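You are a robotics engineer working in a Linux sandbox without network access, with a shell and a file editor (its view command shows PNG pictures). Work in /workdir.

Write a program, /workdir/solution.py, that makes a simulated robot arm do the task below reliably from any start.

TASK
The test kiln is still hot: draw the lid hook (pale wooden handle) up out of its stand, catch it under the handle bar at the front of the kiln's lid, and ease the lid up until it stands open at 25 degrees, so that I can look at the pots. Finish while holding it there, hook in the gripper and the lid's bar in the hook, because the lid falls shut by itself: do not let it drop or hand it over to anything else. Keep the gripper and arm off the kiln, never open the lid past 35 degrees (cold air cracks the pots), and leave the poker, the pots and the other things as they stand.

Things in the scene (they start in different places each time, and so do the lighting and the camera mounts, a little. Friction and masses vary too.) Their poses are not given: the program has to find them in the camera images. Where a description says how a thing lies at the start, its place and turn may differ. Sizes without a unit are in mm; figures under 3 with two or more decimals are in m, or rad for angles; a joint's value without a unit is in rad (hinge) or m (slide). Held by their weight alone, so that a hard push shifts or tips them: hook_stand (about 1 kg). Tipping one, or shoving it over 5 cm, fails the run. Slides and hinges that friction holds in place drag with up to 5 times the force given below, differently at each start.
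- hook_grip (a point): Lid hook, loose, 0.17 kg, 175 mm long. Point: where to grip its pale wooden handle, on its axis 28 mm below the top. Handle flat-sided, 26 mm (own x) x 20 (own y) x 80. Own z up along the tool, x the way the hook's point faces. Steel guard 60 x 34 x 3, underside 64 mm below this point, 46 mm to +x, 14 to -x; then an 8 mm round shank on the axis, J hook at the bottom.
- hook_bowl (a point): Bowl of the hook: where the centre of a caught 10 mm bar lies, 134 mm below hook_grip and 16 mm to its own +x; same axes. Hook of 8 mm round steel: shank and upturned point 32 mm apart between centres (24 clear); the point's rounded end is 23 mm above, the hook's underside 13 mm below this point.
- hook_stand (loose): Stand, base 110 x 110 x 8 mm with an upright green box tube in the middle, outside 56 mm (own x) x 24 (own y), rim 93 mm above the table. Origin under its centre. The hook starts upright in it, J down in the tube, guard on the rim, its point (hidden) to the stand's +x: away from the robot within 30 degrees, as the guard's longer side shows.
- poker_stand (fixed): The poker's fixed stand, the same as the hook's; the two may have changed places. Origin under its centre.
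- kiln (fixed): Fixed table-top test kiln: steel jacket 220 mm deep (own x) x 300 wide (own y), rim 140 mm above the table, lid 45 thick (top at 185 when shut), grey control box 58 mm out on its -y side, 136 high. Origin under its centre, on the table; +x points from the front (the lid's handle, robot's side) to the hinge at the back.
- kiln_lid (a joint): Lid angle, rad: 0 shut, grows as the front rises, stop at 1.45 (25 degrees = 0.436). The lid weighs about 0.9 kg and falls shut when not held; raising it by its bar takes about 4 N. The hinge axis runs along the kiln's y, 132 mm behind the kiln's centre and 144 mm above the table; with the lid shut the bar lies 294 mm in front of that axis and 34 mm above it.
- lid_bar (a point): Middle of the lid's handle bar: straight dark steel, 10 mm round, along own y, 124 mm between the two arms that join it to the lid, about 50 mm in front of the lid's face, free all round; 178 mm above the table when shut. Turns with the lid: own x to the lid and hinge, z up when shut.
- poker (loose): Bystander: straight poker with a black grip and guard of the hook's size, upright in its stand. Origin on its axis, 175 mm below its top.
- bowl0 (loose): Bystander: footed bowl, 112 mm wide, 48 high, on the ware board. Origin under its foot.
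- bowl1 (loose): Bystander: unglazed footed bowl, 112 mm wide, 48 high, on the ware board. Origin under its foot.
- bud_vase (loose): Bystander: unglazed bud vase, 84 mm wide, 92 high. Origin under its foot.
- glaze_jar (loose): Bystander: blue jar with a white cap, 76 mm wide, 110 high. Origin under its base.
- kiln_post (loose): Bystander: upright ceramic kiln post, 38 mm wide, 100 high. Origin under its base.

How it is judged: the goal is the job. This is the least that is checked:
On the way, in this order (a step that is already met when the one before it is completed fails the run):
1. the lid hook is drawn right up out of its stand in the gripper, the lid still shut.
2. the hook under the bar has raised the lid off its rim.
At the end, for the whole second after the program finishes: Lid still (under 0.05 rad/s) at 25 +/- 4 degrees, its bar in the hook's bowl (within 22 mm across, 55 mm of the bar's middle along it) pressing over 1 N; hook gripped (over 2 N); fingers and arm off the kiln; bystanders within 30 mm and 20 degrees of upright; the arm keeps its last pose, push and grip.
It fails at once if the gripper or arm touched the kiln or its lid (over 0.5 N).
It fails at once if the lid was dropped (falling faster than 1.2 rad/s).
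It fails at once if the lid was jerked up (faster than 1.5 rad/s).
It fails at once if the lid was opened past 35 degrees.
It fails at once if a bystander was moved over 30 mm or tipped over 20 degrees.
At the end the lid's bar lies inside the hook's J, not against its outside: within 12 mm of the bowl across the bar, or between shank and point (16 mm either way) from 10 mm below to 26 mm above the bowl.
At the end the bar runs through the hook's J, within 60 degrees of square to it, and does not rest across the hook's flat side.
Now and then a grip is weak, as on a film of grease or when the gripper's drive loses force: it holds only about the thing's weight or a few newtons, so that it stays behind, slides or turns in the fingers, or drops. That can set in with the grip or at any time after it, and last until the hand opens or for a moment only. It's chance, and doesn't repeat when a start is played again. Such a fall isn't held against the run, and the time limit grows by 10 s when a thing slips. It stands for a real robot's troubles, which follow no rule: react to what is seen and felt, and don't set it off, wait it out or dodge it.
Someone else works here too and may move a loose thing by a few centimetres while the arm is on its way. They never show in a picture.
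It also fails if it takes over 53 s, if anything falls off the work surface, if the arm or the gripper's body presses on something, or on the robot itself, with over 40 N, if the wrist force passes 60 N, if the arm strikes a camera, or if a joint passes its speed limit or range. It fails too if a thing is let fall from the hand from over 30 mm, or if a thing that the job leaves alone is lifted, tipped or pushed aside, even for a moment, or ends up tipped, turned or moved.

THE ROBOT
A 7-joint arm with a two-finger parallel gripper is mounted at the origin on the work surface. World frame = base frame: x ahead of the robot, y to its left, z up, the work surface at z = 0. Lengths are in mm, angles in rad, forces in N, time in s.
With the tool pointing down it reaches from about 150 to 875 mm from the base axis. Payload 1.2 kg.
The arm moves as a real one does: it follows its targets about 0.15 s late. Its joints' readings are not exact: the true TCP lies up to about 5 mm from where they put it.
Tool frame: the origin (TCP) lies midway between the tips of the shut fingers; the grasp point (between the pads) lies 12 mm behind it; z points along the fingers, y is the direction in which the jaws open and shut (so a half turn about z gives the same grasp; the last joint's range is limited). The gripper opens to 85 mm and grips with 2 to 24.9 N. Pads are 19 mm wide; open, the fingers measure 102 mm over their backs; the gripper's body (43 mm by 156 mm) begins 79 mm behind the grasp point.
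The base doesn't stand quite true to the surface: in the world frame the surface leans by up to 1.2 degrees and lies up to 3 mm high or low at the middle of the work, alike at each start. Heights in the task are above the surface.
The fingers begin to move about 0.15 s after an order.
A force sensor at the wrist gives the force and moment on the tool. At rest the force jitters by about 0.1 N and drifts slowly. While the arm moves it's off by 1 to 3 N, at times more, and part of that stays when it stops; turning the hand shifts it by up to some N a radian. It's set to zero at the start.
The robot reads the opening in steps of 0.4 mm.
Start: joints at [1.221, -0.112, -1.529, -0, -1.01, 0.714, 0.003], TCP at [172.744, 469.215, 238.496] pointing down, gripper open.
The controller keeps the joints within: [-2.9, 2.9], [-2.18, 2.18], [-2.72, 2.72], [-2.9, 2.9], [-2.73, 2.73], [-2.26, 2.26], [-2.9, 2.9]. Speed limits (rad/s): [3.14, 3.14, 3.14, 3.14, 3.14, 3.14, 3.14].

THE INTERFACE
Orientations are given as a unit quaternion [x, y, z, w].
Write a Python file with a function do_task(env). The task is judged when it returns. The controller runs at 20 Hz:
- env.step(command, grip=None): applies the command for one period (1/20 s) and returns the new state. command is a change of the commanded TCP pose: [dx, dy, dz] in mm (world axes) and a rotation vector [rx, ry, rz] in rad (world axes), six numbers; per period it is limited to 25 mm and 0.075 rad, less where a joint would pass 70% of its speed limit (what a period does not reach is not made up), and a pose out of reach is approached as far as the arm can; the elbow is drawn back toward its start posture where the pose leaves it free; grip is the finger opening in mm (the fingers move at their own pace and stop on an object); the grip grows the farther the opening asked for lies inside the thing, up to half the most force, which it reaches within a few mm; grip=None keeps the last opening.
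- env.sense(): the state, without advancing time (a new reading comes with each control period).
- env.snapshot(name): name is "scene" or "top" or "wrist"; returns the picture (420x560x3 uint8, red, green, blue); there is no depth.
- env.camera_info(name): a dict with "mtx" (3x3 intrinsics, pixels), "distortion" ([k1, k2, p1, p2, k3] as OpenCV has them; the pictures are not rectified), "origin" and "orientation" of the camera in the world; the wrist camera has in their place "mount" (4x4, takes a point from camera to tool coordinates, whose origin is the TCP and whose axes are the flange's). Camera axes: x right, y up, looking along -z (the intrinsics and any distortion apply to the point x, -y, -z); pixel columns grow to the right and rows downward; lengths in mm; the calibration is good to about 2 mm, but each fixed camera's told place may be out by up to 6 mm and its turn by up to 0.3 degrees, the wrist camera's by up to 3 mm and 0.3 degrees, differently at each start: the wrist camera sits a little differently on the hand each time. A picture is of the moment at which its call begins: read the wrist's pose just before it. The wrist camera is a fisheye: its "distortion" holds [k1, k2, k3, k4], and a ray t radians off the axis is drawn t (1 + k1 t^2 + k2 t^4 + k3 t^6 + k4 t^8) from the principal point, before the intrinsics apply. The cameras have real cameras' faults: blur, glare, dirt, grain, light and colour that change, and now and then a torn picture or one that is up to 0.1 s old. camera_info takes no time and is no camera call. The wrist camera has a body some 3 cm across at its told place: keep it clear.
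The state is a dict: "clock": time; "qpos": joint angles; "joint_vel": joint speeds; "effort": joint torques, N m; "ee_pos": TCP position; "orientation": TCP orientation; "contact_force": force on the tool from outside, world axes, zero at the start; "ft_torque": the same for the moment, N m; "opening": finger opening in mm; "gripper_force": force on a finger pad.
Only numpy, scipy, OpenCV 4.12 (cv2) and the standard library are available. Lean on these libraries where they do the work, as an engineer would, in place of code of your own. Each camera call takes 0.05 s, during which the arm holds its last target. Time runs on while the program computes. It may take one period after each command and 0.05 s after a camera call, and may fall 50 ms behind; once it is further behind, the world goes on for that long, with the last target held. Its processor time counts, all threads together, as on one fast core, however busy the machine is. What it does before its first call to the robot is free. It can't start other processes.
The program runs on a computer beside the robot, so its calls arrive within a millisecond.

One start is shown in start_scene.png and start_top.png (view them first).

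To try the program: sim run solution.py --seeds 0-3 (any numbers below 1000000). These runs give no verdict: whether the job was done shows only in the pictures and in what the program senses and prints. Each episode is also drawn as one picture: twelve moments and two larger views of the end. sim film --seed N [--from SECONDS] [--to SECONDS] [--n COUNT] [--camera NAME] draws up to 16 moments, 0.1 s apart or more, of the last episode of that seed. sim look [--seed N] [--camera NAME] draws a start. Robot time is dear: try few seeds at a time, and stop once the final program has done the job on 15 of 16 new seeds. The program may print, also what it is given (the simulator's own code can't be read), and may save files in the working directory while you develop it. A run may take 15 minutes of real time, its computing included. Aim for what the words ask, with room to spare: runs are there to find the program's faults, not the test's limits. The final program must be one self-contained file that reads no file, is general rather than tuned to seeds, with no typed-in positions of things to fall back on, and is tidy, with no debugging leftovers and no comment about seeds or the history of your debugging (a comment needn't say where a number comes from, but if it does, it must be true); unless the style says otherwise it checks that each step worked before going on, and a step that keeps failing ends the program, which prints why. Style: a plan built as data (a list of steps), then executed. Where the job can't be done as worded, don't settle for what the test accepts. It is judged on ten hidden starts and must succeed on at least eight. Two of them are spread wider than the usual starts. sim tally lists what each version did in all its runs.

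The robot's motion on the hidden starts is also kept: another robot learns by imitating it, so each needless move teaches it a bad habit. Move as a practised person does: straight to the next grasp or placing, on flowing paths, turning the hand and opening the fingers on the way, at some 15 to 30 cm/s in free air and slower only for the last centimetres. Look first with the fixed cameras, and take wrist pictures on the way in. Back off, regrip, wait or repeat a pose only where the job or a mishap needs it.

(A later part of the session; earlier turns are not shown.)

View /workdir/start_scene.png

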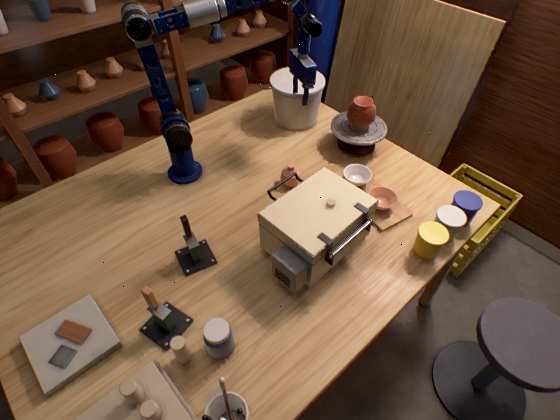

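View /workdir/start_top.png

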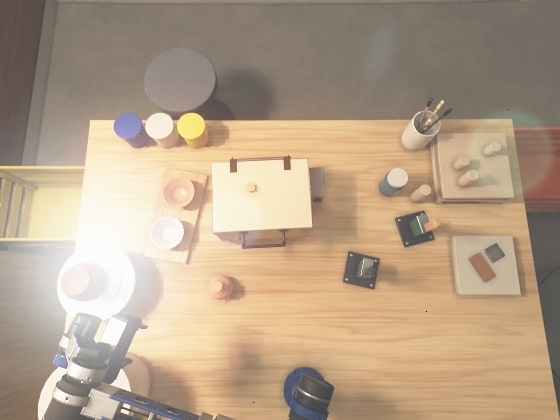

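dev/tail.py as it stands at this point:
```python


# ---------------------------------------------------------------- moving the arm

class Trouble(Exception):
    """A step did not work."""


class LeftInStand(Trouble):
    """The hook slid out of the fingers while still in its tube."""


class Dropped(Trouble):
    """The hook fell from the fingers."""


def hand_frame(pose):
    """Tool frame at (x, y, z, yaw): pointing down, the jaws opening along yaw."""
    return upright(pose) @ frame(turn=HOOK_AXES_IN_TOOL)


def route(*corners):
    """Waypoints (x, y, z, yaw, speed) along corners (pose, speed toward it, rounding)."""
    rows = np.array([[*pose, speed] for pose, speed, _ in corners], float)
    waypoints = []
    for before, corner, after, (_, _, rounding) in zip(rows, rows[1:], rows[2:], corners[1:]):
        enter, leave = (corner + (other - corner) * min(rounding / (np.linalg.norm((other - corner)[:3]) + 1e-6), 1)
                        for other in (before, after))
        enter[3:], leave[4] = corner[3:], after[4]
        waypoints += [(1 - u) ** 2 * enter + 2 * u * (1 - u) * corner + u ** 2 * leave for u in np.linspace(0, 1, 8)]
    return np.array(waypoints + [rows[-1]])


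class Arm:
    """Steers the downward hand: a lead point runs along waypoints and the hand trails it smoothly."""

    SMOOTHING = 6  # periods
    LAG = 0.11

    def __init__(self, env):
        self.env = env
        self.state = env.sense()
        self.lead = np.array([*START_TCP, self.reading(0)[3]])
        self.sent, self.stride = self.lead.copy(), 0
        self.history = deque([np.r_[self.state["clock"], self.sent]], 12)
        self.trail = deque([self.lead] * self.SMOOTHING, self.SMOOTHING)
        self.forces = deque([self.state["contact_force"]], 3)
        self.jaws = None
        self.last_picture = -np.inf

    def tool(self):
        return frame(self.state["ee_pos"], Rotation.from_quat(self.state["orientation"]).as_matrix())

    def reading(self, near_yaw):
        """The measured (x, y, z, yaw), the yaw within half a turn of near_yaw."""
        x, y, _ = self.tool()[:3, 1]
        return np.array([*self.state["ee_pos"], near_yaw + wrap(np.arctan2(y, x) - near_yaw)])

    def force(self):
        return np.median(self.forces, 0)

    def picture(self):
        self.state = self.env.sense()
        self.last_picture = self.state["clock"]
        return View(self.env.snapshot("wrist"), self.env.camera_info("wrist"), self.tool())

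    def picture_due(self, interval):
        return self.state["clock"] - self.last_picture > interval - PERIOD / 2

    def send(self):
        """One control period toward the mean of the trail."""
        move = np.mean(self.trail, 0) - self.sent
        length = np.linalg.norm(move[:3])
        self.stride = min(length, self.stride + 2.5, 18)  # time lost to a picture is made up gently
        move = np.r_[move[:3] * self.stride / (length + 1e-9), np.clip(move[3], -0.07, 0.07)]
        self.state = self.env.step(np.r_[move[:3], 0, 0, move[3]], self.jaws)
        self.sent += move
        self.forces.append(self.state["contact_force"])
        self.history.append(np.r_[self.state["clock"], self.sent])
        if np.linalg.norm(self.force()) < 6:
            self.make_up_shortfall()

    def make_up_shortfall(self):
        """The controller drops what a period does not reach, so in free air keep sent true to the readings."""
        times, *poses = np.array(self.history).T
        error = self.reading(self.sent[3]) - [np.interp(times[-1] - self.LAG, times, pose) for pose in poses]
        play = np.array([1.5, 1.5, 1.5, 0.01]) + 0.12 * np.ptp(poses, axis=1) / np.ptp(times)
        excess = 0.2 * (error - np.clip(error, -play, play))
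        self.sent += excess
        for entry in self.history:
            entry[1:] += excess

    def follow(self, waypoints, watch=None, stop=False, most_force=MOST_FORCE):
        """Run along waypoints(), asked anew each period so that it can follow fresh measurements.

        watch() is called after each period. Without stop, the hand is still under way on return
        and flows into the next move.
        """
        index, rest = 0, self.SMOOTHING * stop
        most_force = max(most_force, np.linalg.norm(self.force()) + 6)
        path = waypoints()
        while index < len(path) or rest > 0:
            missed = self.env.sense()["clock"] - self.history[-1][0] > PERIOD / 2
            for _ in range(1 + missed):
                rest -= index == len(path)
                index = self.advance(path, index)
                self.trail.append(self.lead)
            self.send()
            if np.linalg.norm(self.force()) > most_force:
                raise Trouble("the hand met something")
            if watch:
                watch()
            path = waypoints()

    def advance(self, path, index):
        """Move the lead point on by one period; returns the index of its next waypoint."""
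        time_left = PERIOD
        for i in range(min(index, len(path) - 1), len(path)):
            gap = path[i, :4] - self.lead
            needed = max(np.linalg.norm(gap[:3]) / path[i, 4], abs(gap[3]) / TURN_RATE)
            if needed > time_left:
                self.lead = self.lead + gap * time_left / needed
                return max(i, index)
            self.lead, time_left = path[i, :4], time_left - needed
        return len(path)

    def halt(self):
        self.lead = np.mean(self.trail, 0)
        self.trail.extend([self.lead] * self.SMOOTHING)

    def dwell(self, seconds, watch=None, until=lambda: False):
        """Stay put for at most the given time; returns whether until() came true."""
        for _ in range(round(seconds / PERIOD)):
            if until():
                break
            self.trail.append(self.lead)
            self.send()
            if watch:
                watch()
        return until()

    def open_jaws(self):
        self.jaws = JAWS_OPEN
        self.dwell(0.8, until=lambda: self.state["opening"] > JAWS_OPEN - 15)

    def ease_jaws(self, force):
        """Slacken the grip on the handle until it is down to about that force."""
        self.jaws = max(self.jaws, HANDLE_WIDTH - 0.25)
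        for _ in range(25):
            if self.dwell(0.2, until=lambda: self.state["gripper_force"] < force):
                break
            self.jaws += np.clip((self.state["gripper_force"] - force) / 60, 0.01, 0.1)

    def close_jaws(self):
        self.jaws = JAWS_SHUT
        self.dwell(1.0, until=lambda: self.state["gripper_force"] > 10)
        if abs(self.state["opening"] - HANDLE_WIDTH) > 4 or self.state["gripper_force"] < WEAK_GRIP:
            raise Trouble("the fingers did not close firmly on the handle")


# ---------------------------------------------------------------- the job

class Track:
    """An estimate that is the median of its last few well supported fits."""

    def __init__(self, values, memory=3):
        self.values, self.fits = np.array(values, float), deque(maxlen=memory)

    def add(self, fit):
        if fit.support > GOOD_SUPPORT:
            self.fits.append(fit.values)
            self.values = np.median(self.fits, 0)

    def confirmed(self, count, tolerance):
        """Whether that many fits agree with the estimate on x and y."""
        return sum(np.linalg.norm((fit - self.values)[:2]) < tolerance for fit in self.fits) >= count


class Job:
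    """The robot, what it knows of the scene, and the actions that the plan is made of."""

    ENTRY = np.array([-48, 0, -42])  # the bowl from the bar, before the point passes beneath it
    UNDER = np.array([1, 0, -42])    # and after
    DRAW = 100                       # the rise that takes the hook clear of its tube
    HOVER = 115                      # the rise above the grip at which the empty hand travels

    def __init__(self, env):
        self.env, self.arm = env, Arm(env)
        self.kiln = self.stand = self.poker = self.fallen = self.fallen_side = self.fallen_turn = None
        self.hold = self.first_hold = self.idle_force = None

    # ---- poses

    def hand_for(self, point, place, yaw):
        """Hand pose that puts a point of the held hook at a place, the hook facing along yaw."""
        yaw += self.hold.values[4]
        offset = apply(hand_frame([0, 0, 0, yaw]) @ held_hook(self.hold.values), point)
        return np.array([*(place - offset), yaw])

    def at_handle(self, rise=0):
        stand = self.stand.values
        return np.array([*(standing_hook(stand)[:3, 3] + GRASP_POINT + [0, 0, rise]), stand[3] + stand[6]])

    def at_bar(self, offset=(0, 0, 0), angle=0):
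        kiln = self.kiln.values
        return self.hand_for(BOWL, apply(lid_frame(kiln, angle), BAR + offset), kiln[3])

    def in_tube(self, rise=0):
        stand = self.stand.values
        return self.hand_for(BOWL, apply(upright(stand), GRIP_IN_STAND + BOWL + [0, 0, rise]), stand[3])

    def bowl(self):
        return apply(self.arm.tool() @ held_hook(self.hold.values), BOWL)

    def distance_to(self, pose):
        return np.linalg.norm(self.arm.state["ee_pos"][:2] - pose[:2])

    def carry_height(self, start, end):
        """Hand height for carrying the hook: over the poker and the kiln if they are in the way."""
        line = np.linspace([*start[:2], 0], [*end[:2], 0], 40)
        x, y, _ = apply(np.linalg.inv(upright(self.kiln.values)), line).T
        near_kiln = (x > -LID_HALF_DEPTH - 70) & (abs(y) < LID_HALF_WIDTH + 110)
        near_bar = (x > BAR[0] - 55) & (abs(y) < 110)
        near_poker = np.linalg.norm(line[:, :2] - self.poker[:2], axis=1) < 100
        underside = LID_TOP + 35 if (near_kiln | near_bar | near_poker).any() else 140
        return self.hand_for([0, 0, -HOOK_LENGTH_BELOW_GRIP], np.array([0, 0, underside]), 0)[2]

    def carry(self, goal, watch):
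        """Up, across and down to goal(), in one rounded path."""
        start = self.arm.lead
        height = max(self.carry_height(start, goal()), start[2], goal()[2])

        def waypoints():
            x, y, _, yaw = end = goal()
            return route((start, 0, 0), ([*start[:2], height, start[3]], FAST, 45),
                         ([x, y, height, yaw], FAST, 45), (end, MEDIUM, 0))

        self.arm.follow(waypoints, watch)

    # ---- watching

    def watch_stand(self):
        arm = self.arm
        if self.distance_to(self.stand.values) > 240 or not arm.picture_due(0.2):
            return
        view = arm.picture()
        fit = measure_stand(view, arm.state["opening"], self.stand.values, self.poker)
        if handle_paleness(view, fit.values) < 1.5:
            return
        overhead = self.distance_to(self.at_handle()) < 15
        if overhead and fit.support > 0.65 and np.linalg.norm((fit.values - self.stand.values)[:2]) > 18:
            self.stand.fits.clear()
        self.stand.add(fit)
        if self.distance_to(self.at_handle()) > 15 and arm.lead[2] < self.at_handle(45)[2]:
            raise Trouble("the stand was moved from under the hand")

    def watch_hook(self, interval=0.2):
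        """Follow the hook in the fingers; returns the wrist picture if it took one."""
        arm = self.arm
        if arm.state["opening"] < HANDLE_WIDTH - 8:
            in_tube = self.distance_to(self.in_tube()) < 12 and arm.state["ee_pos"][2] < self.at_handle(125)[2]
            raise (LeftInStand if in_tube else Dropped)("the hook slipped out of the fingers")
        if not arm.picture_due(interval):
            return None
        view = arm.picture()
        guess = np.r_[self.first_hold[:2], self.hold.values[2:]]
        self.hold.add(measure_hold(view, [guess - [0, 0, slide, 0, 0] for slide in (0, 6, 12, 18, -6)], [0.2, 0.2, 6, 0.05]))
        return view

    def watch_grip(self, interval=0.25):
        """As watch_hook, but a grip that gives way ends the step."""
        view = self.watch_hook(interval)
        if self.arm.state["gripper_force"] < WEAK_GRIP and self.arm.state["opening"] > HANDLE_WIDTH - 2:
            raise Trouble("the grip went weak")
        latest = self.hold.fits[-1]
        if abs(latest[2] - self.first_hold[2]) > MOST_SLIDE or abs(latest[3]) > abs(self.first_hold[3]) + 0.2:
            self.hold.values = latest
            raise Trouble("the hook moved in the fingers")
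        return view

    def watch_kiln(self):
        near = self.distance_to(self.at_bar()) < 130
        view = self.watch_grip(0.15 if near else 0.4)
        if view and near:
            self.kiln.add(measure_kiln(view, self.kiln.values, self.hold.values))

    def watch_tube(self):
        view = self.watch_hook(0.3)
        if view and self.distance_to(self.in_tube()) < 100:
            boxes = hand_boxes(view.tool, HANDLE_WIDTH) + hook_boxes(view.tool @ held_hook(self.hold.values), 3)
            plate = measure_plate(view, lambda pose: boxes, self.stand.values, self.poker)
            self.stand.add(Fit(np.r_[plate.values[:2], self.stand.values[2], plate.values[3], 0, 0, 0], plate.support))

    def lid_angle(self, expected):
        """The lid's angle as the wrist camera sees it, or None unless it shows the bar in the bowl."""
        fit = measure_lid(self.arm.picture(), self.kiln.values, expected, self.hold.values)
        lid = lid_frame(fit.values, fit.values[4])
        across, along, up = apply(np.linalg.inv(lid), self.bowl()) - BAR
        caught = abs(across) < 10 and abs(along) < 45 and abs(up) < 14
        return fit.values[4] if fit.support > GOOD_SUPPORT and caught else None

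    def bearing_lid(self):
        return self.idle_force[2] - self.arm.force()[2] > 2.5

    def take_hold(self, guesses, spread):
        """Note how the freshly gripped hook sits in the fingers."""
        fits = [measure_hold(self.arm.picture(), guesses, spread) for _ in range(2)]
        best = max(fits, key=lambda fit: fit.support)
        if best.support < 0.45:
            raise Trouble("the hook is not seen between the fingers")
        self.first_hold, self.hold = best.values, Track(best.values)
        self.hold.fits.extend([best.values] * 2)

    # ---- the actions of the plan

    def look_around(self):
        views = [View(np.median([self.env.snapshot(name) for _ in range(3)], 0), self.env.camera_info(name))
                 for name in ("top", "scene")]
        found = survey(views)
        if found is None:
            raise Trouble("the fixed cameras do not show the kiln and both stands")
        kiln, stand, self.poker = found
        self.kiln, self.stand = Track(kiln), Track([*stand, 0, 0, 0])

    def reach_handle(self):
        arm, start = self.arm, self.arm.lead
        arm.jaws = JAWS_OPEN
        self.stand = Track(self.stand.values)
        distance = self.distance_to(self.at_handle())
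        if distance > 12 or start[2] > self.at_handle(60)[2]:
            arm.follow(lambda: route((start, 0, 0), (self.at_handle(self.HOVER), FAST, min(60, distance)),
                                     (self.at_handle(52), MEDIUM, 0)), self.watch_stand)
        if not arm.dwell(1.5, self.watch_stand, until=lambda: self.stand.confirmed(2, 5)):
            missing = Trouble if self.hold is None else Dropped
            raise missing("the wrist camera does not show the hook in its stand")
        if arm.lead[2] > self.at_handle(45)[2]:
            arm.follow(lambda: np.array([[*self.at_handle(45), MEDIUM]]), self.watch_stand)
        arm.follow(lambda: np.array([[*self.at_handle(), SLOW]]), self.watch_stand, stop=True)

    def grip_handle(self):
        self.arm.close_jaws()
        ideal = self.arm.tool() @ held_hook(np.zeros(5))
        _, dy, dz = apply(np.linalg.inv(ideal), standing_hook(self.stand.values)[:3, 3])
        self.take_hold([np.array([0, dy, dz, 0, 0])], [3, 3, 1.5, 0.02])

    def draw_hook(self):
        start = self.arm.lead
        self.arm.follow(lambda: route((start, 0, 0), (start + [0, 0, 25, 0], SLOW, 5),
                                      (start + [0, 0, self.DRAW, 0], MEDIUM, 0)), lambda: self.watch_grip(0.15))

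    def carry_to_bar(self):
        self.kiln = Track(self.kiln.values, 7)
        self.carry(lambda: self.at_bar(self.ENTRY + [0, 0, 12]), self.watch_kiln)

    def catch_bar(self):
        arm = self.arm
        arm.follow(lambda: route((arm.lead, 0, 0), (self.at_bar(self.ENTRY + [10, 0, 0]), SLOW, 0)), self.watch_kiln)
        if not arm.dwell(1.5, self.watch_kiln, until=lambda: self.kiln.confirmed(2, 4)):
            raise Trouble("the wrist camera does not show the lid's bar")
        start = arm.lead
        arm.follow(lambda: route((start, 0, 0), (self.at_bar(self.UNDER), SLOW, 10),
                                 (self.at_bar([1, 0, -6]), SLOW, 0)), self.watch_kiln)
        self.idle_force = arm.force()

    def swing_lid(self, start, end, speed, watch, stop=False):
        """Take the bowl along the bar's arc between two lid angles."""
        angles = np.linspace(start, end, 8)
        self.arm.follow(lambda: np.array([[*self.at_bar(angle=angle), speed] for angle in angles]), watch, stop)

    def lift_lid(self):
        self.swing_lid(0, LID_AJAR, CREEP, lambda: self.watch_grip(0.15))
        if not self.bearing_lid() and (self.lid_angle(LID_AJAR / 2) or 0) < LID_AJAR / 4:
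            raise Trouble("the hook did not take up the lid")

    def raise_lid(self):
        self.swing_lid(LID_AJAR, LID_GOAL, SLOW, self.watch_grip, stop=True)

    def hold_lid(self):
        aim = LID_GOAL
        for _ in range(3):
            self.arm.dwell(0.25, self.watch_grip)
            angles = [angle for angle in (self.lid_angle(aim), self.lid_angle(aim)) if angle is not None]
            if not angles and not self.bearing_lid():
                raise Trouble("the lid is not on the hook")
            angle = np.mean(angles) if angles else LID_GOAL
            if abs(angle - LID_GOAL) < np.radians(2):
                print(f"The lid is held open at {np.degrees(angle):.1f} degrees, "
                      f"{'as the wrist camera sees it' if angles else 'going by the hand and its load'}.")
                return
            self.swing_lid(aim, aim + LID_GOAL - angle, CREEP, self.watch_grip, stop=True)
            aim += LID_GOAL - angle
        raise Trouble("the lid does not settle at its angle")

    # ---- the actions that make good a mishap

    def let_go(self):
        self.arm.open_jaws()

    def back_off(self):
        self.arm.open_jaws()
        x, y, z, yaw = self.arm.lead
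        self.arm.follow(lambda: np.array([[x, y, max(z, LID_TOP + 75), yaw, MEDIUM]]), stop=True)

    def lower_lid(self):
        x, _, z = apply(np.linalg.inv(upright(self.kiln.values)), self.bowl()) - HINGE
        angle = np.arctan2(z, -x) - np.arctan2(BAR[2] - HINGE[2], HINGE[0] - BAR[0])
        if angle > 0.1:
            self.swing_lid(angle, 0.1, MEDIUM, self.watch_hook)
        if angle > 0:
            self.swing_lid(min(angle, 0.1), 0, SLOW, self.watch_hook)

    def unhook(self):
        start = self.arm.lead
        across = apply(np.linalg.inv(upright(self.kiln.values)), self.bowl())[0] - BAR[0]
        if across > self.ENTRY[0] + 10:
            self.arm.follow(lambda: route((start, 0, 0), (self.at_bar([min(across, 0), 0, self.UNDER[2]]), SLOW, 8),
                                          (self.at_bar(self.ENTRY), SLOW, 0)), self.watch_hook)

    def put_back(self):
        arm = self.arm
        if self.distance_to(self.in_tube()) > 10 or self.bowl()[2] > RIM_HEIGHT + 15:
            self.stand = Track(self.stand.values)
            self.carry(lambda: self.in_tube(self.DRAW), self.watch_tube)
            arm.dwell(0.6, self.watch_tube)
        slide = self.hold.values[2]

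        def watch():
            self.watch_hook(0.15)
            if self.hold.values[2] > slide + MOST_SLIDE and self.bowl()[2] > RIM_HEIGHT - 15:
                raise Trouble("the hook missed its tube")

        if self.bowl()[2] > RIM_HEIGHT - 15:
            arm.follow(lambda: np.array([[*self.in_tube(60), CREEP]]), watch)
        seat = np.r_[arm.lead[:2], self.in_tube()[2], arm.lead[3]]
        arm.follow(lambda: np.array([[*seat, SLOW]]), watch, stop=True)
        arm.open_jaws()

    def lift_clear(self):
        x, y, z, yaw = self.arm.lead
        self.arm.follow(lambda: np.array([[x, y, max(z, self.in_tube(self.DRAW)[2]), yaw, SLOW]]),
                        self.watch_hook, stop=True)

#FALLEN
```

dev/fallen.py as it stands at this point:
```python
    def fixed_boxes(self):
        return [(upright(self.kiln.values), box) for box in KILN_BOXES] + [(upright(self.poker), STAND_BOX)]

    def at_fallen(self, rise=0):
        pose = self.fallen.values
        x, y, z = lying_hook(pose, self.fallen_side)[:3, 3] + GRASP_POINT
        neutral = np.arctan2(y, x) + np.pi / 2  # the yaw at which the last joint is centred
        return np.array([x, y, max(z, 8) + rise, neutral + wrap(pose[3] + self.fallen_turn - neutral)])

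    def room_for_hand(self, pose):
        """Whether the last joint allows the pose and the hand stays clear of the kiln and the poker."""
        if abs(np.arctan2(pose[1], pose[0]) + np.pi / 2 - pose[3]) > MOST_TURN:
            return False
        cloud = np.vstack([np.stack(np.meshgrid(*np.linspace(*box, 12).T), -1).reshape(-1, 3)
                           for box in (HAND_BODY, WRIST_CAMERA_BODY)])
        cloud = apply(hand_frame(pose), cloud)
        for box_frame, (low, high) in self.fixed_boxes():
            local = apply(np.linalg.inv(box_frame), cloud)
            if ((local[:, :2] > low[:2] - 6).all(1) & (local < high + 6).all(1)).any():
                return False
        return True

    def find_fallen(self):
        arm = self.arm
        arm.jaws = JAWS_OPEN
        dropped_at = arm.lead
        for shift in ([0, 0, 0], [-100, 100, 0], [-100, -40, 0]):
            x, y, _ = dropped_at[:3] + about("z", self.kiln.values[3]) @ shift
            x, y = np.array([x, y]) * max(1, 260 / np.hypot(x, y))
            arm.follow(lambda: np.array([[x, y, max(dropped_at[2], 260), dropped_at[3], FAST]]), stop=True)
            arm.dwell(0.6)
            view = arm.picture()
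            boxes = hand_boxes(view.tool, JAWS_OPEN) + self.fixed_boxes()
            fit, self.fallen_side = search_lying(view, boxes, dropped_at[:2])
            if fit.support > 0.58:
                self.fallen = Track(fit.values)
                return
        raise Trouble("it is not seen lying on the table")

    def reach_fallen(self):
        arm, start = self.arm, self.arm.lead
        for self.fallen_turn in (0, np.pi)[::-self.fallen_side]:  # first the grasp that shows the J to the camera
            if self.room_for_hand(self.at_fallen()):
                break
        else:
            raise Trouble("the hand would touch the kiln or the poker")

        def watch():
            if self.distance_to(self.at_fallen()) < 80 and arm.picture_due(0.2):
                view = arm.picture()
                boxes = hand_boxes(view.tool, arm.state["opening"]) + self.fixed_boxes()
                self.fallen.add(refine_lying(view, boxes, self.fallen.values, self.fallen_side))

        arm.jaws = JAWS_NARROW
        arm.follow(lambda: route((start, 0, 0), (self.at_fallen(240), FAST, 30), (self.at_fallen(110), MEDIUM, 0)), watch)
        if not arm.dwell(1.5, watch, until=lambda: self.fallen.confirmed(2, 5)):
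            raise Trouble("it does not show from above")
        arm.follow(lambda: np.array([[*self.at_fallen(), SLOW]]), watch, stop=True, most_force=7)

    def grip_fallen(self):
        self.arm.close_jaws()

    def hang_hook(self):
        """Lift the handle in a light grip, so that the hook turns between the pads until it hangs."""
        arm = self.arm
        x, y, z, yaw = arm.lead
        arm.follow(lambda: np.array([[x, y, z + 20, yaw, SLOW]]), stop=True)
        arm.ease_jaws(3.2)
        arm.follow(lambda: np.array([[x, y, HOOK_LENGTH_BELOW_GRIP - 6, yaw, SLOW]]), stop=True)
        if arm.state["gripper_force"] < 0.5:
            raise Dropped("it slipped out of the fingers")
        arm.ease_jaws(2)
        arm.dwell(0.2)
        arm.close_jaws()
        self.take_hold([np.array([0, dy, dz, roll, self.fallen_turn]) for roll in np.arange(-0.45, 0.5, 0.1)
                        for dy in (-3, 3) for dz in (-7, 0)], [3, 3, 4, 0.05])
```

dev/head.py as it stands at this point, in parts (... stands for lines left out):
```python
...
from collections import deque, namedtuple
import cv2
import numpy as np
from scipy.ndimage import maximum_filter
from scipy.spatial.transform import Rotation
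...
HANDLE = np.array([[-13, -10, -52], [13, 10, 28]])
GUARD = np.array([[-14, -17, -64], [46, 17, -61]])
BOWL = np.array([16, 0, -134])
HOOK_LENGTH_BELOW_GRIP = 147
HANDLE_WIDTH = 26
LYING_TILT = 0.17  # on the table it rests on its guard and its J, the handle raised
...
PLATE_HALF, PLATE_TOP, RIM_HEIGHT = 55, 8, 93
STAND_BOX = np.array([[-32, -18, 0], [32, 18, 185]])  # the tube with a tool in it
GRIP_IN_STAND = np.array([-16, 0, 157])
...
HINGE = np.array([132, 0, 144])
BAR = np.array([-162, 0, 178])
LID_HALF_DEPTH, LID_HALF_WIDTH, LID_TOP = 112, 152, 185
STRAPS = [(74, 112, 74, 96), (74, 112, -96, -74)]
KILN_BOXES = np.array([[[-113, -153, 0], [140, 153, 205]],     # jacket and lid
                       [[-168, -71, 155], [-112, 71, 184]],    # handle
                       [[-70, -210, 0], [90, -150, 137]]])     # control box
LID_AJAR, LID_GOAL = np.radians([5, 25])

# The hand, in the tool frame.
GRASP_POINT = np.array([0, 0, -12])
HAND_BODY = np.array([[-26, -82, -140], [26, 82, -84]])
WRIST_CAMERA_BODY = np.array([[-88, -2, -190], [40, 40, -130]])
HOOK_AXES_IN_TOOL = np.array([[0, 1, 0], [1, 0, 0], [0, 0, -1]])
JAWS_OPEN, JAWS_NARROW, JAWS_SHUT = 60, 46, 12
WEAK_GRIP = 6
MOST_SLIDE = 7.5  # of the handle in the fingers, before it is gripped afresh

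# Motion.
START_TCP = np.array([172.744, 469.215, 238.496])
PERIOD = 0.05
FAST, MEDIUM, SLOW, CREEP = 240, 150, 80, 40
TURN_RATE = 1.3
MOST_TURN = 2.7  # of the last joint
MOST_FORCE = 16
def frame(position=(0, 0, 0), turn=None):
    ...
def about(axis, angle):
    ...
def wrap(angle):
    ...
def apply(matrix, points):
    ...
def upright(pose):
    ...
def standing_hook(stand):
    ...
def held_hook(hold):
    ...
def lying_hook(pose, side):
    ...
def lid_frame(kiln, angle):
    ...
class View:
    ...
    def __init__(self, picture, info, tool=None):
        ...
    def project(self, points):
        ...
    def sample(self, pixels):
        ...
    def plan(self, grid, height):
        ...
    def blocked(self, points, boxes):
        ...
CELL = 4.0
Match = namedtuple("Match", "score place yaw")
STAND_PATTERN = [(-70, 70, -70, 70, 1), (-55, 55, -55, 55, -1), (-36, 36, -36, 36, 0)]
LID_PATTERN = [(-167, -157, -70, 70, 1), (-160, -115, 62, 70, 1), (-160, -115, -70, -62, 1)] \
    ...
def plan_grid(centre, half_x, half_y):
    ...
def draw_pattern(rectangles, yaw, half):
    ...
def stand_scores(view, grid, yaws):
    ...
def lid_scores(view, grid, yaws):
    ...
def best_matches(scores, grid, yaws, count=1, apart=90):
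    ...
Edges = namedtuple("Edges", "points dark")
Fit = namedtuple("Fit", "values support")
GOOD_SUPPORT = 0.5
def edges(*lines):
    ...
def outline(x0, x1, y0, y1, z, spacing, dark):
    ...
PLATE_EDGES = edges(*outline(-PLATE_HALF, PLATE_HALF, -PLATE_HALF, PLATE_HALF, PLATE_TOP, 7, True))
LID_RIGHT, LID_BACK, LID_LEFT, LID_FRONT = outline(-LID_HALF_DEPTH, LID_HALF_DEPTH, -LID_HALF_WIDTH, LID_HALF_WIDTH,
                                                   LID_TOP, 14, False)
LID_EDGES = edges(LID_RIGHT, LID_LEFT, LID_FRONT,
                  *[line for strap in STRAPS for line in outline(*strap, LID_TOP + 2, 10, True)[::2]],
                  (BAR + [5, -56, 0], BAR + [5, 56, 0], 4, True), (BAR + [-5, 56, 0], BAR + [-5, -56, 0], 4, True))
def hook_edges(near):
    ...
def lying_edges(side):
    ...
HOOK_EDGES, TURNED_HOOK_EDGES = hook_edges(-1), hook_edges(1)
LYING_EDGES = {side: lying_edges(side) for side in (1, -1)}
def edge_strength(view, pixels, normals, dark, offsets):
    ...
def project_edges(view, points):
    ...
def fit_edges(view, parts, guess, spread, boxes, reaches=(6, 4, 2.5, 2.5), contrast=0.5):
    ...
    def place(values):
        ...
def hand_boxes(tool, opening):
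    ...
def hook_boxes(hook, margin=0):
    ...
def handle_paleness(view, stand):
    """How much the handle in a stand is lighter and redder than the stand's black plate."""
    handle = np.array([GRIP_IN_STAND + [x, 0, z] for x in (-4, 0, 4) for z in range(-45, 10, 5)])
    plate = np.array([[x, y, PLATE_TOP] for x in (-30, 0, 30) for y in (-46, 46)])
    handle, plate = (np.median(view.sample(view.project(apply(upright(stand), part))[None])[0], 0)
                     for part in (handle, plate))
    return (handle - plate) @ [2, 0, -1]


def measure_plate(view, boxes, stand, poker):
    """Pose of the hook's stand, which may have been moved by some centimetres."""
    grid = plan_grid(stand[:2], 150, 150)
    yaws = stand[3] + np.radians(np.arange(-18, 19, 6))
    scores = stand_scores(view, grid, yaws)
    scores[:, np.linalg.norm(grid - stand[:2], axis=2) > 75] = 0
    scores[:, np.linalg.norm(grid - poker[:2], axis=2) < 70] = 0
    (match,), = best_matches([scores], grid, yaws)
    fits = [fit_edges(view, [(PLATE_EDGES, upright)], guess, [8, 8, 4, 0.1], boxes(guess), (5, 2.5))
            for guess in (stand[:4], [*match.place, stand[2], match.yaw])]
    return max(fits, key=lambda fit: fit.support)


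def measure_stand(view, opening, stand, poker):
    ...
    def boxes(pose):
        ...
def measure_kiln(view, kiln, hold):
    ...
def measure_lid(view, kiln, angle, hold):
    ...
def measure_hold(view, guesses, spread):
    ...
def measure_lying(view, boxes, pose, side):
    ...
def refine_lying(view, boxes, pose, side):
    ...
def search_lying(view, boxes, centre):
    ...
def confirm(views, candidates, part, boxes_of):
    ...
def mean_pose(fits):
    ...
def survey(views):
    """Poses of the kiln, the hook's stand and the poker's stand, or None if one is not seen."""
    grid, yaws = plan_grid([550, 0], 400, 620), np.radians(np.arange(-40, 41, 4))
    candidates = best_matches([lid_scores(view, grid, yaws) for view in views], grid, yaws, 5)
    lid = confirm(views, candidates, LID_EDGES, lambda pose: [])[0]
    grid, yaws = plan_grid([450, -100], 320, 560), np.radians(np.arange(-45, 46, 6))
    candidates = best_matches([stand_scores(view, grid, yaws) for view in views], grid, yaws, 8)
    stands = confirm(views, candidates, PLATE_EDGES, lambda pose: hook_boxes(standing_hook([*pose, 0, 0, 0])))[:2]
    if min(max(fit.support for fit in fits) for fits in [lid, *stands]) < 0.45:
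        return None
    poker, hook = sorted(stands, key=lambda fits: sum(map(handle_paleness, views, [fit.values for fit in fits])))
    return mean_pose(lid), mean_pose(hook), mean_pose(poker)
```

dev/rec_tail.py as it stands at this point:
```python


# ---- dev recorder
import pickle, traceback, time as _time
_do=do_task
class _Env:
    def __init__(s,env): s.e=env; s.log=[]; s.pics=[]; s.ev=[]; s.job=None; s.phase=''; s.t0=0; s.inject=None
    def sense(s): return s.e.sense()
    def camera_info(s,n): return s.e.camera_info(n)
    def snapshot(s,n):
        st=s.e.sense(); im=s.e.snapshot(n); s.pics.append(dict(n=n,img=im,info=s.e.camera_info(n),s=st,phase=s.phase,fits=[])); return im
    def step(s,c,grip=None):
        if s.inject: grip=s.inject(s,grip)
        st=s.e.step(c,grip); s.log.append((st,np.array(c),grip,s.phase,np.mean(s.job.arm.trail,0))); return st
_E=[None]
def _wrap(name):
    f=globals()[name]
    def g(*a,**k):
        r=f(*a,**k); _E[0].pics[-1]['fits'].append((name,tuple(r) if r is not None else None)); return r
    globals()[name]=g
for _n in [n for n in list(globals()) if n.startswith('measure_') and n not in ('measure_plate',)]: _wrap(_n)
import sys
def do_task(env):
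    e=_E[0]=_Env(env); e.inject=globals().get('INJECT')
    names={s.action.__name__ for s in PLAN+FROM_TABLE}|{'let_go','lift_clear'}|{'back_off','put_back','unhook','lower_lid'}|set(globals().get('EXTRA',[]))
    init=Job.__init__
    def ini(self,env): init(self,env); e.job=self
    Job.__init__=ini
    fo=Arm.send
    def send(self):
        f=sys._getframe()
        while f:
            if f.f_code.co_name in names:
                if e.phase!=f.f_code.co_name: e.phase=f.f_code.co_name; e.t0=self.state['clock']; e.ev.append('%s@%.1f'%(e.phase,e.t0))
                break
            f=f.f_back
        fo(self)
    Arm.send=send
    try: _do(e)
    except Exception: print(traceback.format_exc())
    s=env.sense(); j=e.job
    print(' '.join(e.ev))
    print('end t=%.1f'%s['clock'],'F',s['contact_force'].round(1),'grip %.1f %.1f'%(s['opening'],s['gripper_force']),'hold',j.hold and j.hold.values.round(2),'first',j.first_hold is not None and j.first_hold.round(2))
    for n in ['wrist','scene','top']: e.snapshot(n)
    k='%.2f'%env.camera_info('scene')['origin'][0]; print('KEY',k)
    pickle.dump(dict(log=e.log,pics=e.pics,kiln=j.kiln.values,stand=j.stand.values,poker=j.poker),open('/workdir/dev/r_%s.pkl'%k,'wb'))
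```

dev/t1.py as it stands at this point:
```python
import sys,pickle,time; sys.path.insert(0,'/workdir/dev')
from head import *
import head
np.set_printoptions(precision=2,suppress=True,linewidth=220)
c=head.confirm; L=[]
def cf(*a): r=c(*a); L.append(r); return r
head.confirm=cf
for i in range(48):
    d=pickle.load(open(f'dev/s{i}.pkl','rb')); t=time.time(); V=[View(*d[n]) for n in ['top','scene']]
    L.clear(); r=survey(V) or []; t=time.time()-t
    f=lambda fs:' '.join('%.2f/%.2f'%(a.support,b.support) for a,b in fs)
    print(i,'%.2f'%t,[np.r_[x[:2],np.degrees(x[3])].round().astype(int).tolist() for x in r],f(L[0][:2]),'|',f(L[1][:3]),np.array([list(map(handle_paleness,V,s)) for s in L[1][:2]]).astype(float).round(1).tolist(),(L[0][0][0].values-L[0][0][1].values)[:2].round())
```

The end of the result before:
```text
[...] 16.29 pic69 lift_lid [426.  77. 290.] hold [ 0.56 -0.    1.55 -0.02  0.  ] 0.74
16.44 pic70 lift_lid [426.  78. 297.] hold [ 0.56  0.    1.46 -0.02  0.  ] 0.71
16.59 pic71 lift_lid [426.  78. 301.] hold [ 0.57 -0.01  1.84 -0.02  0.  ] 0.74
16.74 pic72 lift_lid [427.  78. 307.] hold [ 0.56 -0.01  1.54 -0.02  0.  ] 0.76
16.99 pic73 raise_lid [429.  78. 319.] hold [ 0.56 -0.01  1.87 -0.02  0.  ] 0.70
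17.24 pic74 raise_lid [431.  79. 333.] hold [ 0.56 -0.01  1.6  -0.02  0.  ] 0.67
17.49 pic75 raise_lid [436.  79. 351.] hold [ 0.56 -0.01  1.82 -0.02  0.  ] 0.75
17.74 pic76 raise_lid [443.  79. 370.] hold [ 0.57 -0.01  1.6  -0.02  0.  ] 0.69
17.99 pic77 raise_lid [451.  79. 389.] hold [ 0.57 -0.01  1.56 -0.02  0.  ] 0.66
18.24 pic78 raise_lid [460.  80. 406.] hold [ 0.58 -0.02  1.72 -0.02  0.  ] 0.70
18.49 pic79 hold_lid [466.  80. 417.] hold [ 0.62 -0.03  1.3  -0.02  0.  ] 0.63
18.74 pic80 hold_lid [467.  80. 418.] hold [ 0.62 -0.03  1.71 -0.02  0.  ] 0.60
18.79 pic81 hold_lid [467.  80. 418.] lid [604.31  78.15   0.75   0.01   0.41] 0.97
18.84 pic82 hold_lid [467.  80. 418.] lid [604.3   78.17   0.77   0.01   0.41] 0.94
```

```bash
cd /workdir; python3 - <<'E'
s=open('dev/tail.py').read()
def rep(a,b):
    global s
    assert a in s,a
    s=s.replace(a,b)
rep('''        self.jaws = None
''','''        self.grips = deque([0], 4)
        self.jaws = None
''')
rep('''        self.history.append(np.r_[self.state["clock"], self.sent])
''','''        self.grips.append(self.state["gripper_force"])
        self.history.append(np.r_[self.state["clock"], self.sent])
''')
rep('''    def picture(self):''','''    def empty(self):
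        return self.state["opening"] < HANDLE_WIDTH - 4 or max(self.grips) < NO_GRIP

    def weak(self):
        return all(NO_GRIP < force < WEAK_GRIP for force in list(self.grips)[-2:])

    def picture(self):''')
rep('if arm.state["opening"] < HANDLE_WIDTH - 8:','if arm.empty():')
rep('if self.arm.state["gripper_force"] < WEAK_GRIP and self.arm.state["opening"] > HANDLE_WIDTH - 2:','if self.arm.weak():')
rep('''    def watch_hook(self, interval=0.2):''','''    def watch_hook(self, interval=0.2, slides=(0, -6, -12, -18)):''')
rep('''[guess - [0, 0, slide, 0, 0] for slide in (0, 6, 12, 18, -6)], [0.2, 0.2, 6, 0.05]))''','''[guess + [0, 0, slide, 0, 0] for slide in slides], [0.2, 0.2, 6, 0.05]))''')
rep("abs(latest[2] - self.first_hold[2]) > MOST_SLIDE","latest[2] < self.first_hold[2] - MOST_SLIDE")
rep("            self.watch_hook(0.15)\n","            self.watch_hook(0.15, slides=(0, -6, 6, 12))\n")
rep('''        if self.distance_to(self.at_handle()) > 15 and arm.lead[2] < self.at_handle(45)[2]:
            raise Trouble("the stand was moved from under the hand")
''','')
a=s.index('    def reach_handle'); b=s.index('    def grip_handle')
s=s[:a]+'''    def reach_handle(self):
        arm, start = self.arm, self.arm.lead
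        arm.jaws = JAWS_OPEN
        self.stand = Track(self.stand.values)
        distance = self.distance_to(self.at_handle())
        if distance > 12:
            arm.follow(lambda: route((start, 0, 0), (self.at_handle(self.HOVER), FAST, min(60, distance)),
                                     (self.at_handle(50), MEDIUM, 0)), self.watch_stand)
        if not arm.dwell(1.5, self.watch_stand, until=lambda: self.stand.confirmed(2, 5)):
            missing = Trouble if self.hold is None else Dropped
            raise missing("the wrist camera does not show the hook in its stand")
        if arm.lead[2] > self.at_handle(45)[2]:
            arm.follow(lambda: straight(self.at_handle(45), MEDIUM), self.watch_stand)

        def watch():
            self.watch_stand()
            if np.linalg.norm((self.at_handle() - arm.lead)[:2]) > 15:
                raise Trouble("the stand was moved from under the hand")

        arm.follow(lambda: straight(self.at_handle(), SLOW), watch, stop=True)

'''+s[b:]
rep('''def route(*corners):''','''def straight(pose, speed):
    """The single waypoint (x, y, z, yaw, speed) of a straight move."""
    return np.array([[*pose, speed]])


def route(*corners):''')
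rep("route((arm.lead, 0, 0), (self.at_bar(self.ENTRY + [10, 0, 0]), SLOW, 0))","straight(self.at_bar(self.ENTRY + [10, 0, 0]), SLOW)")
rep("DRAW = 100 ","DRAW = 108 "); rep(".any() else 140",".any() else 145")
import re
def st(s):
    s=re.sub(r'np\.array\(\[\[\*(self\.\w+\([\w.]*\)|seat), (\w+)\]\]\)',r'straight(\1, \2)',s)
    return re.sub(r'np\.array\(\[\[(x, y, .*?), (SLOW|MEDIUM|FAST)\]\]\)',r'straight([\1], \2)',s)
open('dev/tail.py','w').write(st(s))
s=st(open('dev/fallen.py').read())
rep('if arm.state["gripper_force"] < 0.5:','if arm.empty():')
open('dev/fallen.py','w').write(s)
s=open('dev/head.py').read()
rep("WEAK_GRIP = 6\n","NO_GRIP, WEAK_GRIP = 0.5, 6\n"); rep("plan_grid([550, 0], 400, 620)","plan_grid([580, 40], 440, 620)")
open('dev/head.py','w').write(s)
s=open('dev/rec_tail.py').read()
rep("    pickle.dump(","    for p in e.pics[6:-84]: p['img']=None\n    pickle.dump(")
rep("    s=env.sense(); j=e.job\n","    s=env.sense(); j=e.job\n    S=[(p['s']['clock'],f[0]) for p in e.pics for n,f in p['fits'] if n=='measure_stand']; print('stand - survey:',[(round(t,1),(v[:2]-_SV[0][1][:2]).round().astype(int).tolist()) for t,v in S if np.linalg.norm(v[:2]-_SV[0][1][:2])>16])\n")
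rep("import sys\n","import sys\n_SV=[];_sv=survey\ndef survey(v):\n    r=_sv(v); _SV.append(r); return r\n")
open('dev/rec_tail.py','w').write(s)
E
rm dev/r17.pkl dev/r19.pkl dev/r21.pkl
sed -i 's/list(map(handle_paleness,V,s))/[handle_paleness(v,x.values) for v,x in zip(V,s)]/' dev/t1.py; python3 dev/t1.py | sed 's/\]\] .*| /]] /' | cut -c1-150
cat > dev/t6.py <<'E'
import sys,pickle,glob; sys.path.insert(0,'/workdir/dev')
from head import *
np.set_printoptions(precision=1,suppress=True,linewidth=250)
for fn in sorted(glob.glob('dev/r[0-9]*.pkl')):
    d=pickle.load(open(fn,'rb')); R=[];Em=[]
    for p in d['pics']:
        if p['n']!='wrist' or p['img'] is None: continue
        F=dict(p['fits']); s=p['s']; v=View(p['img'],p['info'],frame(s['ee_pos'],Rotation.from_quat(s['orientation']).as_matrix()))
        if 'measure_stand' in F: R.append(handle_paleness(v,F['measure_stand'][0]))
        elif p['phase']=='carry_to_bar' and 60<np.linalg.norm(s['ee_pos'][:2]-d['stand'][:2])<200: Em.append(handle_paleness(v,d['stand']))
    print(fn,np.array(R[:10]),'empty',np.array(Em))
E
python3 dev/t6.py
```

```text
0 0.63 [[656, 67, -16], [339, -357, 13], [445, -89, -33]] 0.99/0.94 0.88/0.98 0.48/0.43 [[-0.1, 0.1], [7.5, 6.8]] [ 2. -2.]
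1 0.54 [[583, 72, 15], [517, -431, -5], [384, -298, -7]] 0.99/0.97 0.98/0.95 0.51/0.30 [[0.6, 0.6], [8.8, 9.3]] [-2. 12.]
2 0.52 [[583, 188, -13], [528, -250, -26], [449, -63, 4]] 1.00/0.97 1.00/0.96 0.45/0.39 [[10.2, 7.0], [2.6, 4.3]] [ 6. -2.]
3 0.51 [[594, -23, 3], [372, -315, -19], [401, -161, -9]] 1.00/1.00 0.95/0.56 0.52/0.42 [[9.1, 6.7], [1.1, -0.6]] [-5. -1.]
4 0.51 [[635, 230, -14], [531, -389, -19], [443, -76, 30]] 0.98/0.96 0.98/0.89 0.40/0.36 [[1.0, 1.5], [7.5, 5.5]] [ 2. -2.]
5 0.56 [[605, 209, -7], [505, -220, -26], [505, -348, -15]] 0.95/0.91 0.93/0.87 0.52/0.38 [[7.1, 5.4], [0.3, -1.7]] [-2.  2.]
6 0.55 [[605, 161, -4], [512, -104, -10], [371, -420, 26]] 1.00/0.96 0.94/0.83 0.42/0.31 [[1.7, -0.6], [9.0, 3.1]] [-1.  1.]
7 0.51 [[571, 152, -9], [427, -226, 19], [439, -67, 10]] 1.00/0.95 1.00/0.92 0.53/0.44 [[9.0, 6.4], [2.8, 1.3]] [-3. -2.]
8 0.52 [[641, 69, 9], [481, -142, -7], [327, -375, -29]] 1.00/0.98 0.97/0.89 0.52/0.45 [[9.5, 6.8], [1.4, 1.0]] [-14.   3.]
9 0.60 [[633, 63, 9], [526, -223, 24], [357, -276, -23]] 1.00/1.00 0.99/0.98 0.47/0.41 [[2.1, 1.5], [8.7, 8.4]] [7. 0.]
10 0.52 [[583, 210, -1], [542, -386, -11], [448, -238, 1]] 1.00/0.98 1.00/0.94 0.58/0.39 [[1.6, 0.4], [9.8, 4.5]] [-9. -3.]
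11 0.51 [[579, 12, -15], [471, -270, -21], [490, -420, -6]] 0.66/0.92 0.76/0.76 0.28/0.36 [[5.3, 7.0], [1.3, 0.2]] [-7.  9.]
12 0.53 [[639, 158, -10], [460, -249, -22], [434, -119, 3]] 0.88/0.90 0.96/0.71 0.49/0.35 [[8.4, 7.1], [1.7, 1.3]] [-12.  11.]
13 0.51 [[659, 41, -8], [434, -369, -28], [419, -204, -9]] 0.89/0.98 0.92/0.90 0.46/0.40 [[1.2, 1.4], [7.4, 7.2]] [2. 7.]
14 0.51 [[625, 93, 12], [533, -189, 12], [513, -399, -5]] 0.95/0.94 0.91/0.92 0.48/0.46 [[1.1, -0.5], [8.5, 7.3]] [ 2. -0.]
15 0.51 [[594, 159, 4], [443, -155, 25], [539, -334, 42]] 0.89/0.95 0.89/0.81 0.50/0.30 [[0.5, -0.1], [7.2, 5.8]] [-3.  1.]
16 0.50 [[571, 107, 4], [561, -339, -11], [562, -220, -16]] 0.73/0.48 0.76/0.43 0.40/0.21 [[7.4, 5.2], [2.7, -0.4]] [-15.  -5.]
17 0.52 [[647, 114, -4], [427, -103, 6], [378, -316, 6]] 1.00/0.96 0.52/0.98 0.46/0.40 [[9.6, 6.2], [0.1, 0.4]] [-14.   6.]
18 0.51 [[626, 190, -13], [433, -211, 4], [451, -395, -11]] 1.00/0.95 0.94/0.98 0.48/0.36 [[8.0, 7.6], [1.7, 0.5]] [-8.  0.]
19 0.53 [[534, 197, -14], [489, -179, 2], [439, -393, -29]] 0.99/0.96 0.96/0.95 0.41/0.35 [[1.1, 1.0], [8.4, 7.0]] [6. 4.]
20 0.52 [[605, 73, 1], [402, -187, 28], [415, -328, -13]] 0.97/0.95 0.95/0.95 0.34/0.50 [[8.2, 5.6], [1.8, 1.9]] [-7.  1.]
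21 0.59 [[632, 225, -13], [568, -102, -22], [491, -370, 27]] 1.00/0.74 1.00/0.68 0.40/0.21 [[1.1, -0.3], [9.8, 3.1]] [6. 4.]
22 0.60 [[568, 139, 14], [397, -250, 26], [431, -62, 15]] 1.00/0.71 0.68/0.91 0.37/0.29 [[0.6, 3.2], [3.4, 4.5]] [-3. -2.]
23 0.58 [[627, 142, -13], [359, -269, -16], [487, -79, 14]] 0.93/0.98 0.96/0.94 0.44/0.34 [[4.9, 5.6], [0.5, 1.6]] [-2. -3.]
24 0.58 [[586, 172, 0], [359, -268, -23], [530, -88, 11]] 1.00/0.96 0.99/0.87 0.37/0.31 [[9.1, 6.3], [3.5, 1.3]] [-10.   8.]
25 0.53 [[588, 141, -4], [419, -418, 16], [498, -145, -38]] 0.92/0.77 0.58/0.36 0.46/0.20 [[7.0, 8.6], [3.8, 3.6]] [-11.   5.]
26 0.53 [[607, 146, 7], [470, -75, -19], [562, -325, 0]] 0.93/0.91 0.96/0.84 0.50/0.41 [[10.4, 5.8], [0.7, -1.8]] [-11.   2.]
27 0.53 [[629, 194, -5], [486, -333, -17], [557, -131, -4]] 0.98/0.96 0.90/0.97 0.51/0.48 [[8.9, 5.7], [2.3, 1.2]] [-6.  0.]
28 0.52 [[648, 124, -15], [470, -311, 26], [428, -71, 40]] 1.00/0.96 0.98/0.95 0.40/0.35 [[1.0, -0.1], [7.8, 5.8]] [-3. -1.]
29 0.53 [[623, 21, -7], [524, -243, -7], [388, -202, -11]] 1.00/0.84 0.95/0.82 0.43/0.29 [[0.8, -0.8], [8.4, 3.8]] [-9.  5.]
30 0.53 [[621, 12, 3], [439, -178, -22], [380, -346, 5]] 0.98/0.96 0.97/0.96 0.44/0.27 [[1.1, 1.7], [9.1, 8.9]] [-17.  -1.]
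31 0.54 [[656, 106, -1], [458, -320, -18], [444, -173, 28]] 0.94/0.98 1.00/0.90 0.52/0.43 [[8.8, 6.2], [0.9, -0.3]] [5. 4.]
32 0.53 [[577, 202, -6], [569, -155, 10], [427, -277, 1]] 0.91/0.97 0.75/0.96 0.38/0.37 [[0.8, -0.8], [7.1, 5.3]] [1. 9.]
33 0.57 [[638, 141, -8], [489, -345, 2], [424, -103, -7]] 1.00/1.00 1.00/0.98 0.53/0.45 [[0.5, 0.5], [8.4, 3.4]] [-5.  2.]
34 0.58 [[585, 111, 5], [454, -239, 23], [353, -385, -1]] 0.99/0.98 0.97/0.98 0.34/0.50 [[-0.0, 0.6], [8.0, 5.2]] [-1. -2.]
35 0.67 [[637, -24, -8], [476, -368, 10], [412, -135, -7]] 0.96/0.94 1.00/0.54 0.45/0.36 [[8.6, 6.0], [2.5, 2.2]] [-5.  8.]
36 0.72 [[585, 218, -3], [432, -345, 21], [555, -136, 21]] 0.92/0.85 0.86/0.87 0.47/0.40 [[8.5, 7.1], [2.8, 0.6]] [-7. -4.]
37 0.58 [[601, 166, 6], [344, -391, -25], [536, -111, 27]] 0.99/0.95 0.99/0.94 0.41/0.47 [[1.7, 1.3], [5.0, 5.9]] [-11.   6.]
38 0.55 [[650, -10, 4], [403, -277, -1], [380, -415, -25]] 0.98/0.63 0.87/0.74 0.37/0.36 [[10.1, 5.7], [1.9, -0.3]] [5. 7.]
39 0.65 [[607, 158, -6], [533, -173, -15], [569, -351, 19]] 0.98/0.81 0.48/0.79 0.35/0.31 [[2.2, -0.7], [4.7, 3.6]] [-8. -4.]
40 0.61 [[592, 231, -14], [388, -274, -9], [546, -330, -9]] 1.00/0.91 1.00/0.90 0.50/0.41 [[6.7, 4.6], [1.2, 0.8]] [-10. -15.]
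41 0.51 [[575, 266, 10], [510, -294, 6], [321, -302, 17]] 1.00/0.98 0.98/0.86 0.45/0.39 [[7.3, 5.3], [-0.1, 1.5]] [-0. -2.]
42 0.51 [[652, 36, 6], [478, -278, 16], [439, -92, 41]] 0.95/0.95 0.91/0.63 0.50/0.42 [[9.2, 9.7], [0.9, 0.5]] [-3. -5.]
43 0.56 [[654, -31, 11], [421, -311, -13], [440, -98, 40]] 1.00/0.92 0.99/0.44 0.52/0.37 [[10.3, 4.5], [1.2, -0.9]] [-2. -1.]
44 0.59 [[576, 109, 15], [441, -374, -9], [416, -108, -2]] 0.98/0.85 0.99/0.84 0.50/0.38 [[2.5, 2.6], [10.2, 4.9]] [-3.  1.]
45 0.59 [[623, 213, 10], [429, -199, 5], [396, -372, 25]] 0.98/0.95 0.87/0.90 0.43/0.33 [[6.6, 5.1], [1.6, 0.0]] [ 9. -8.]
46 0.67 [[586, 99, 4], [364, -424, 15], [383, -299, -1]] 0.86/0.92 0.84/0.90 0.41/0.35 [[8.5, 7.4], [1.3, -0.8]] [-5.  0.]
47 0.51 [[606, 112, -13], [554, -359, 21], [528, -193, 19]] 0.96/0.97 0.95/0.97 0.37/0.37 [[1.4, 1.7], [8.2, 6.8]] [-1. 10.]
dev/r0.pkl [8.7 8.  7.5 8.1 8.  7.8 5.  3.1 2.9 2.9] empty [-1.5 -0.1]
dev/r1.pkl [7.1 7.1 5.9 6.6 6.7 6.1 3.6 2.3 2.  1.7] empty [-4.  -1.1 -1. ]
dev/r10.pkl [9.6 9.2 9.  8.6 4.2 2.6 2.5 2.4] empty [-3.5 -1.4]
dev/r11.pkl [11.4 10.8  9.5  8.5  6.4  2.9  2.8  2.9  5.8  6. ] empty [-1.5  0.6]
dev/r12.pkl [7.6 7.3 6.4 6.6 3.7 2.3 1.7 1.8] empty [-1.6 -0. ]
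dev/r13.pkl [8.5 8.6 9.1 8.5 4.8 2.8 2.8 2.8] empty [-3.5 -0.8]
dev/r14.pkl [6.4 5.2 8.5 8.6 3.9 2.2 2.4 2.9] empty [-1.6  0.8  0.1]
dev/r15.pkl [6.2 5.6 6.4 8.5 6.4 2.2 2.  2.1] empty [-0.2  3.2]
dev/r16.pkl [8.2 7.2 7.4 7.5 7.1 4.4 2.9 2.  2.1 2.6] empty [-1.3]
dev/r18.pkl [4.9 3.5 5.4 5.6 5.  2.3 1.6 1.5 1.5 1.1] empty [0.3]
dev/r2.pkl [8.5 9.2 9.4 9.1 8.9 6.6 5.5 3.9 2.6 2.5] empty [-0.9 -0.8  0. ]
dev/r20.pkl [6.1 6.1 5.  6.4 6.6 3.6 1.6 2.6 2.  2.1] empty [-1.4 -0.6 -1.8 -0.6 -1.3]
dev/r22.pkl [5.8 5.9 6.1 6.2 5.1 2.5 1.6 2.1 1.8 1.8] empty [-0.9  1.2]
dev/r3.pkl [9.3 8.5 8.6 8.4 8.9 5.9 5.1 2.1 1.8 1.7] empty [-1.9  0.5 -0.7]
dev/r4.pkl [9.2 9.1 8.5 8.2 4.2 2.5 2.  2. ] empty [-3.7 -1.1]
dev/r5.pkl [6.6 6.7 7.3 6.  3.8 2.1 2.4 3.7] empty [-1.8  0.1]
dev/r6.pkl [7.8 7.1 7.5 5.8 3.1 1.2 1.2 1.5] empty [ 0.5 -1.  -1.4]
dev/r7.pkl [7.5 6.9 7.7 7.6 4.6 2.3 2.3 2.6] empty [-0.8 -0.1]
dev/r8.pkl [9.2 8.6 9.4 9.5 4.9 2.2 2.2 2.4] empty [-2.6 -0.4 -0.2]
dev/r9.pkl [7.1 5.5 8.5 8.6 4.6 2.7 2.3 3. ] empty [-0.7  0.2 -0.1]
```

```bash
cd /workdir; python3 - <<'E'
s=open('dev/head.py').read()
a=s.index('    handle, plate = (np.median'); b=s.index('def measure_plate')
s=s[:a]+'''    handle, plate = (view.sample(view.project(apply(upright(stand), part))[None])[0] @ [2, 0, -1]
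                     for part in (handle, plate))
    return np.median(handle) - np.percentile(plate, 25)


'''+s[b:]
open('dev/head.py','w').write(s)
E
python3 dev/t6.py; python3 dev/t1.py | python3 -c "
import sys,re
print(sorted(round(abs(sum(x[0])-sum(x[1])),1) for x in (eval(re.findall(r'\[\[.*?\]\]',l)[1]) for l in sys.stdin)))"
```

```text
dev/r0.pkl [8.9 8.1 7.7 8.3 8.6 8.1 5.8 5.3 5.6 5. ] empty [-0.8  0.7]
dev/r1.pkl [7.3 7.2 6.  7.1 7.1 6.8 3.9 3.8 3.7 3.3] empty [-1.3 -0.9 -0.5]
dev/r10.pkl [ 9.9  9.2 10.   9.4  5.6  5.2  5.6  5.4] empty [-2.7 -0.4]
dev/r11.pkl [11.3 11.1  9.6  9.1  6.8  6.2  6.2  6.2  5.9  6.4] empty [-1.5  0.6]
dev/r12.pkl [7.7 7.4 7.2 7.4 4.6 4.5 3.9 4.3] empty [-1.1  0.2]
dev/r13.pkl [8.6 8.7 9.3 8.7 5.3 5.7 5.3 5.7] empty [-3.2 -0.3]
dev/r14.pkl [8.2 8.3 8.8 8.8 4.4 5.1 5.3 5.7] empty [-1.9  0.9  0.4]
dev/r15.pkl [6.9 7.2 6.6 8.7 6.5 4.4 4.4 4.5] empty [0.2 3.5]
dev/r16.pkl [8.7 7.8 8.2 8.2 7.4 5.7 5.7 4.1 4.9 5.1] empty [-1.2]
dev/r18.pkl [5.9 6.  5.9 5.9 5.4 2.7 2.7 2.8 2.7 2.9] empty [0.5]
dev/r2.pkl [8.7 9.5 9.5 9.2 9.1 7.1 5.9 5.4 5.5 5.4] empty [-0.7 -0.6  0.1]
dev/r20.pkl [6.5 6.3 5.3 6.8 6.8 4.4 4.2 4.7 3.8 4. ] empty [-0.8 -0.3 -1.3 -0.5 -0.5]
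dev/r22.pkl [6.  6.1 6.5 6.8 5.9 3.4 3.7 4.3 3.9 3.5] empty [-0.2  1.6]
dev/r3.pkl [9.9 9.  9.3 9.2 9.1 7.5 5.3 3.9 4.4 4.2] empty [-1.8  0.5  2.2]
dev/r4.pkl [9.2 9.1 9.5 9.2 5.3 5.7 5.6 5. ] empty [-2.7 -0.2]
dev/r5.pkl [6.8 7.8 8.1 6.3 5.3 5.2 5.4 5.2] empty [-1.2  0.4]
dev/r6.pkl [8.2 7.7 8.3 7.  4.2 3.  2.7 3.5] empty [ 1.  -0.5 -1.3]
dev/r7.pkl [8.2 8.1 8.1 8.  4.8 4.3 4.3 4.7] empty [-0.8 -0. ]
dev/r8.pkl [9.6 8.9 9.9 9.6 5.7 5.6 5.5 5.9] empty [-2.4  0.   0.6]
dev/r9.pkl [8.3 7.8 8.5 8.7 4.8 4.6 4.9 5.7] empty [-0.6  0.3  0.1]
[5.1, 7.4, 8.0, 8.6, 9.2, 9.5, 9.6, 9.7, 9.8, 10.0, 10.1, 10.4, 10.5, 10.6, 11.0, 11.0, 11.1, 11.2, 11.3, 11.5, 11.6, 11.8, 12.3, 12.4, 12.5, 12.5, 12.7, 12.8, 12.9, 12.9, 13.1, 13.2, 13.3, 13.5, 13.5, 13.9, 13.9, 13.9, 14.2, 14.3, 14.3, 14.5, 15.9, 15.9, 16.0, 16.2, 16.4, 16.9]
```

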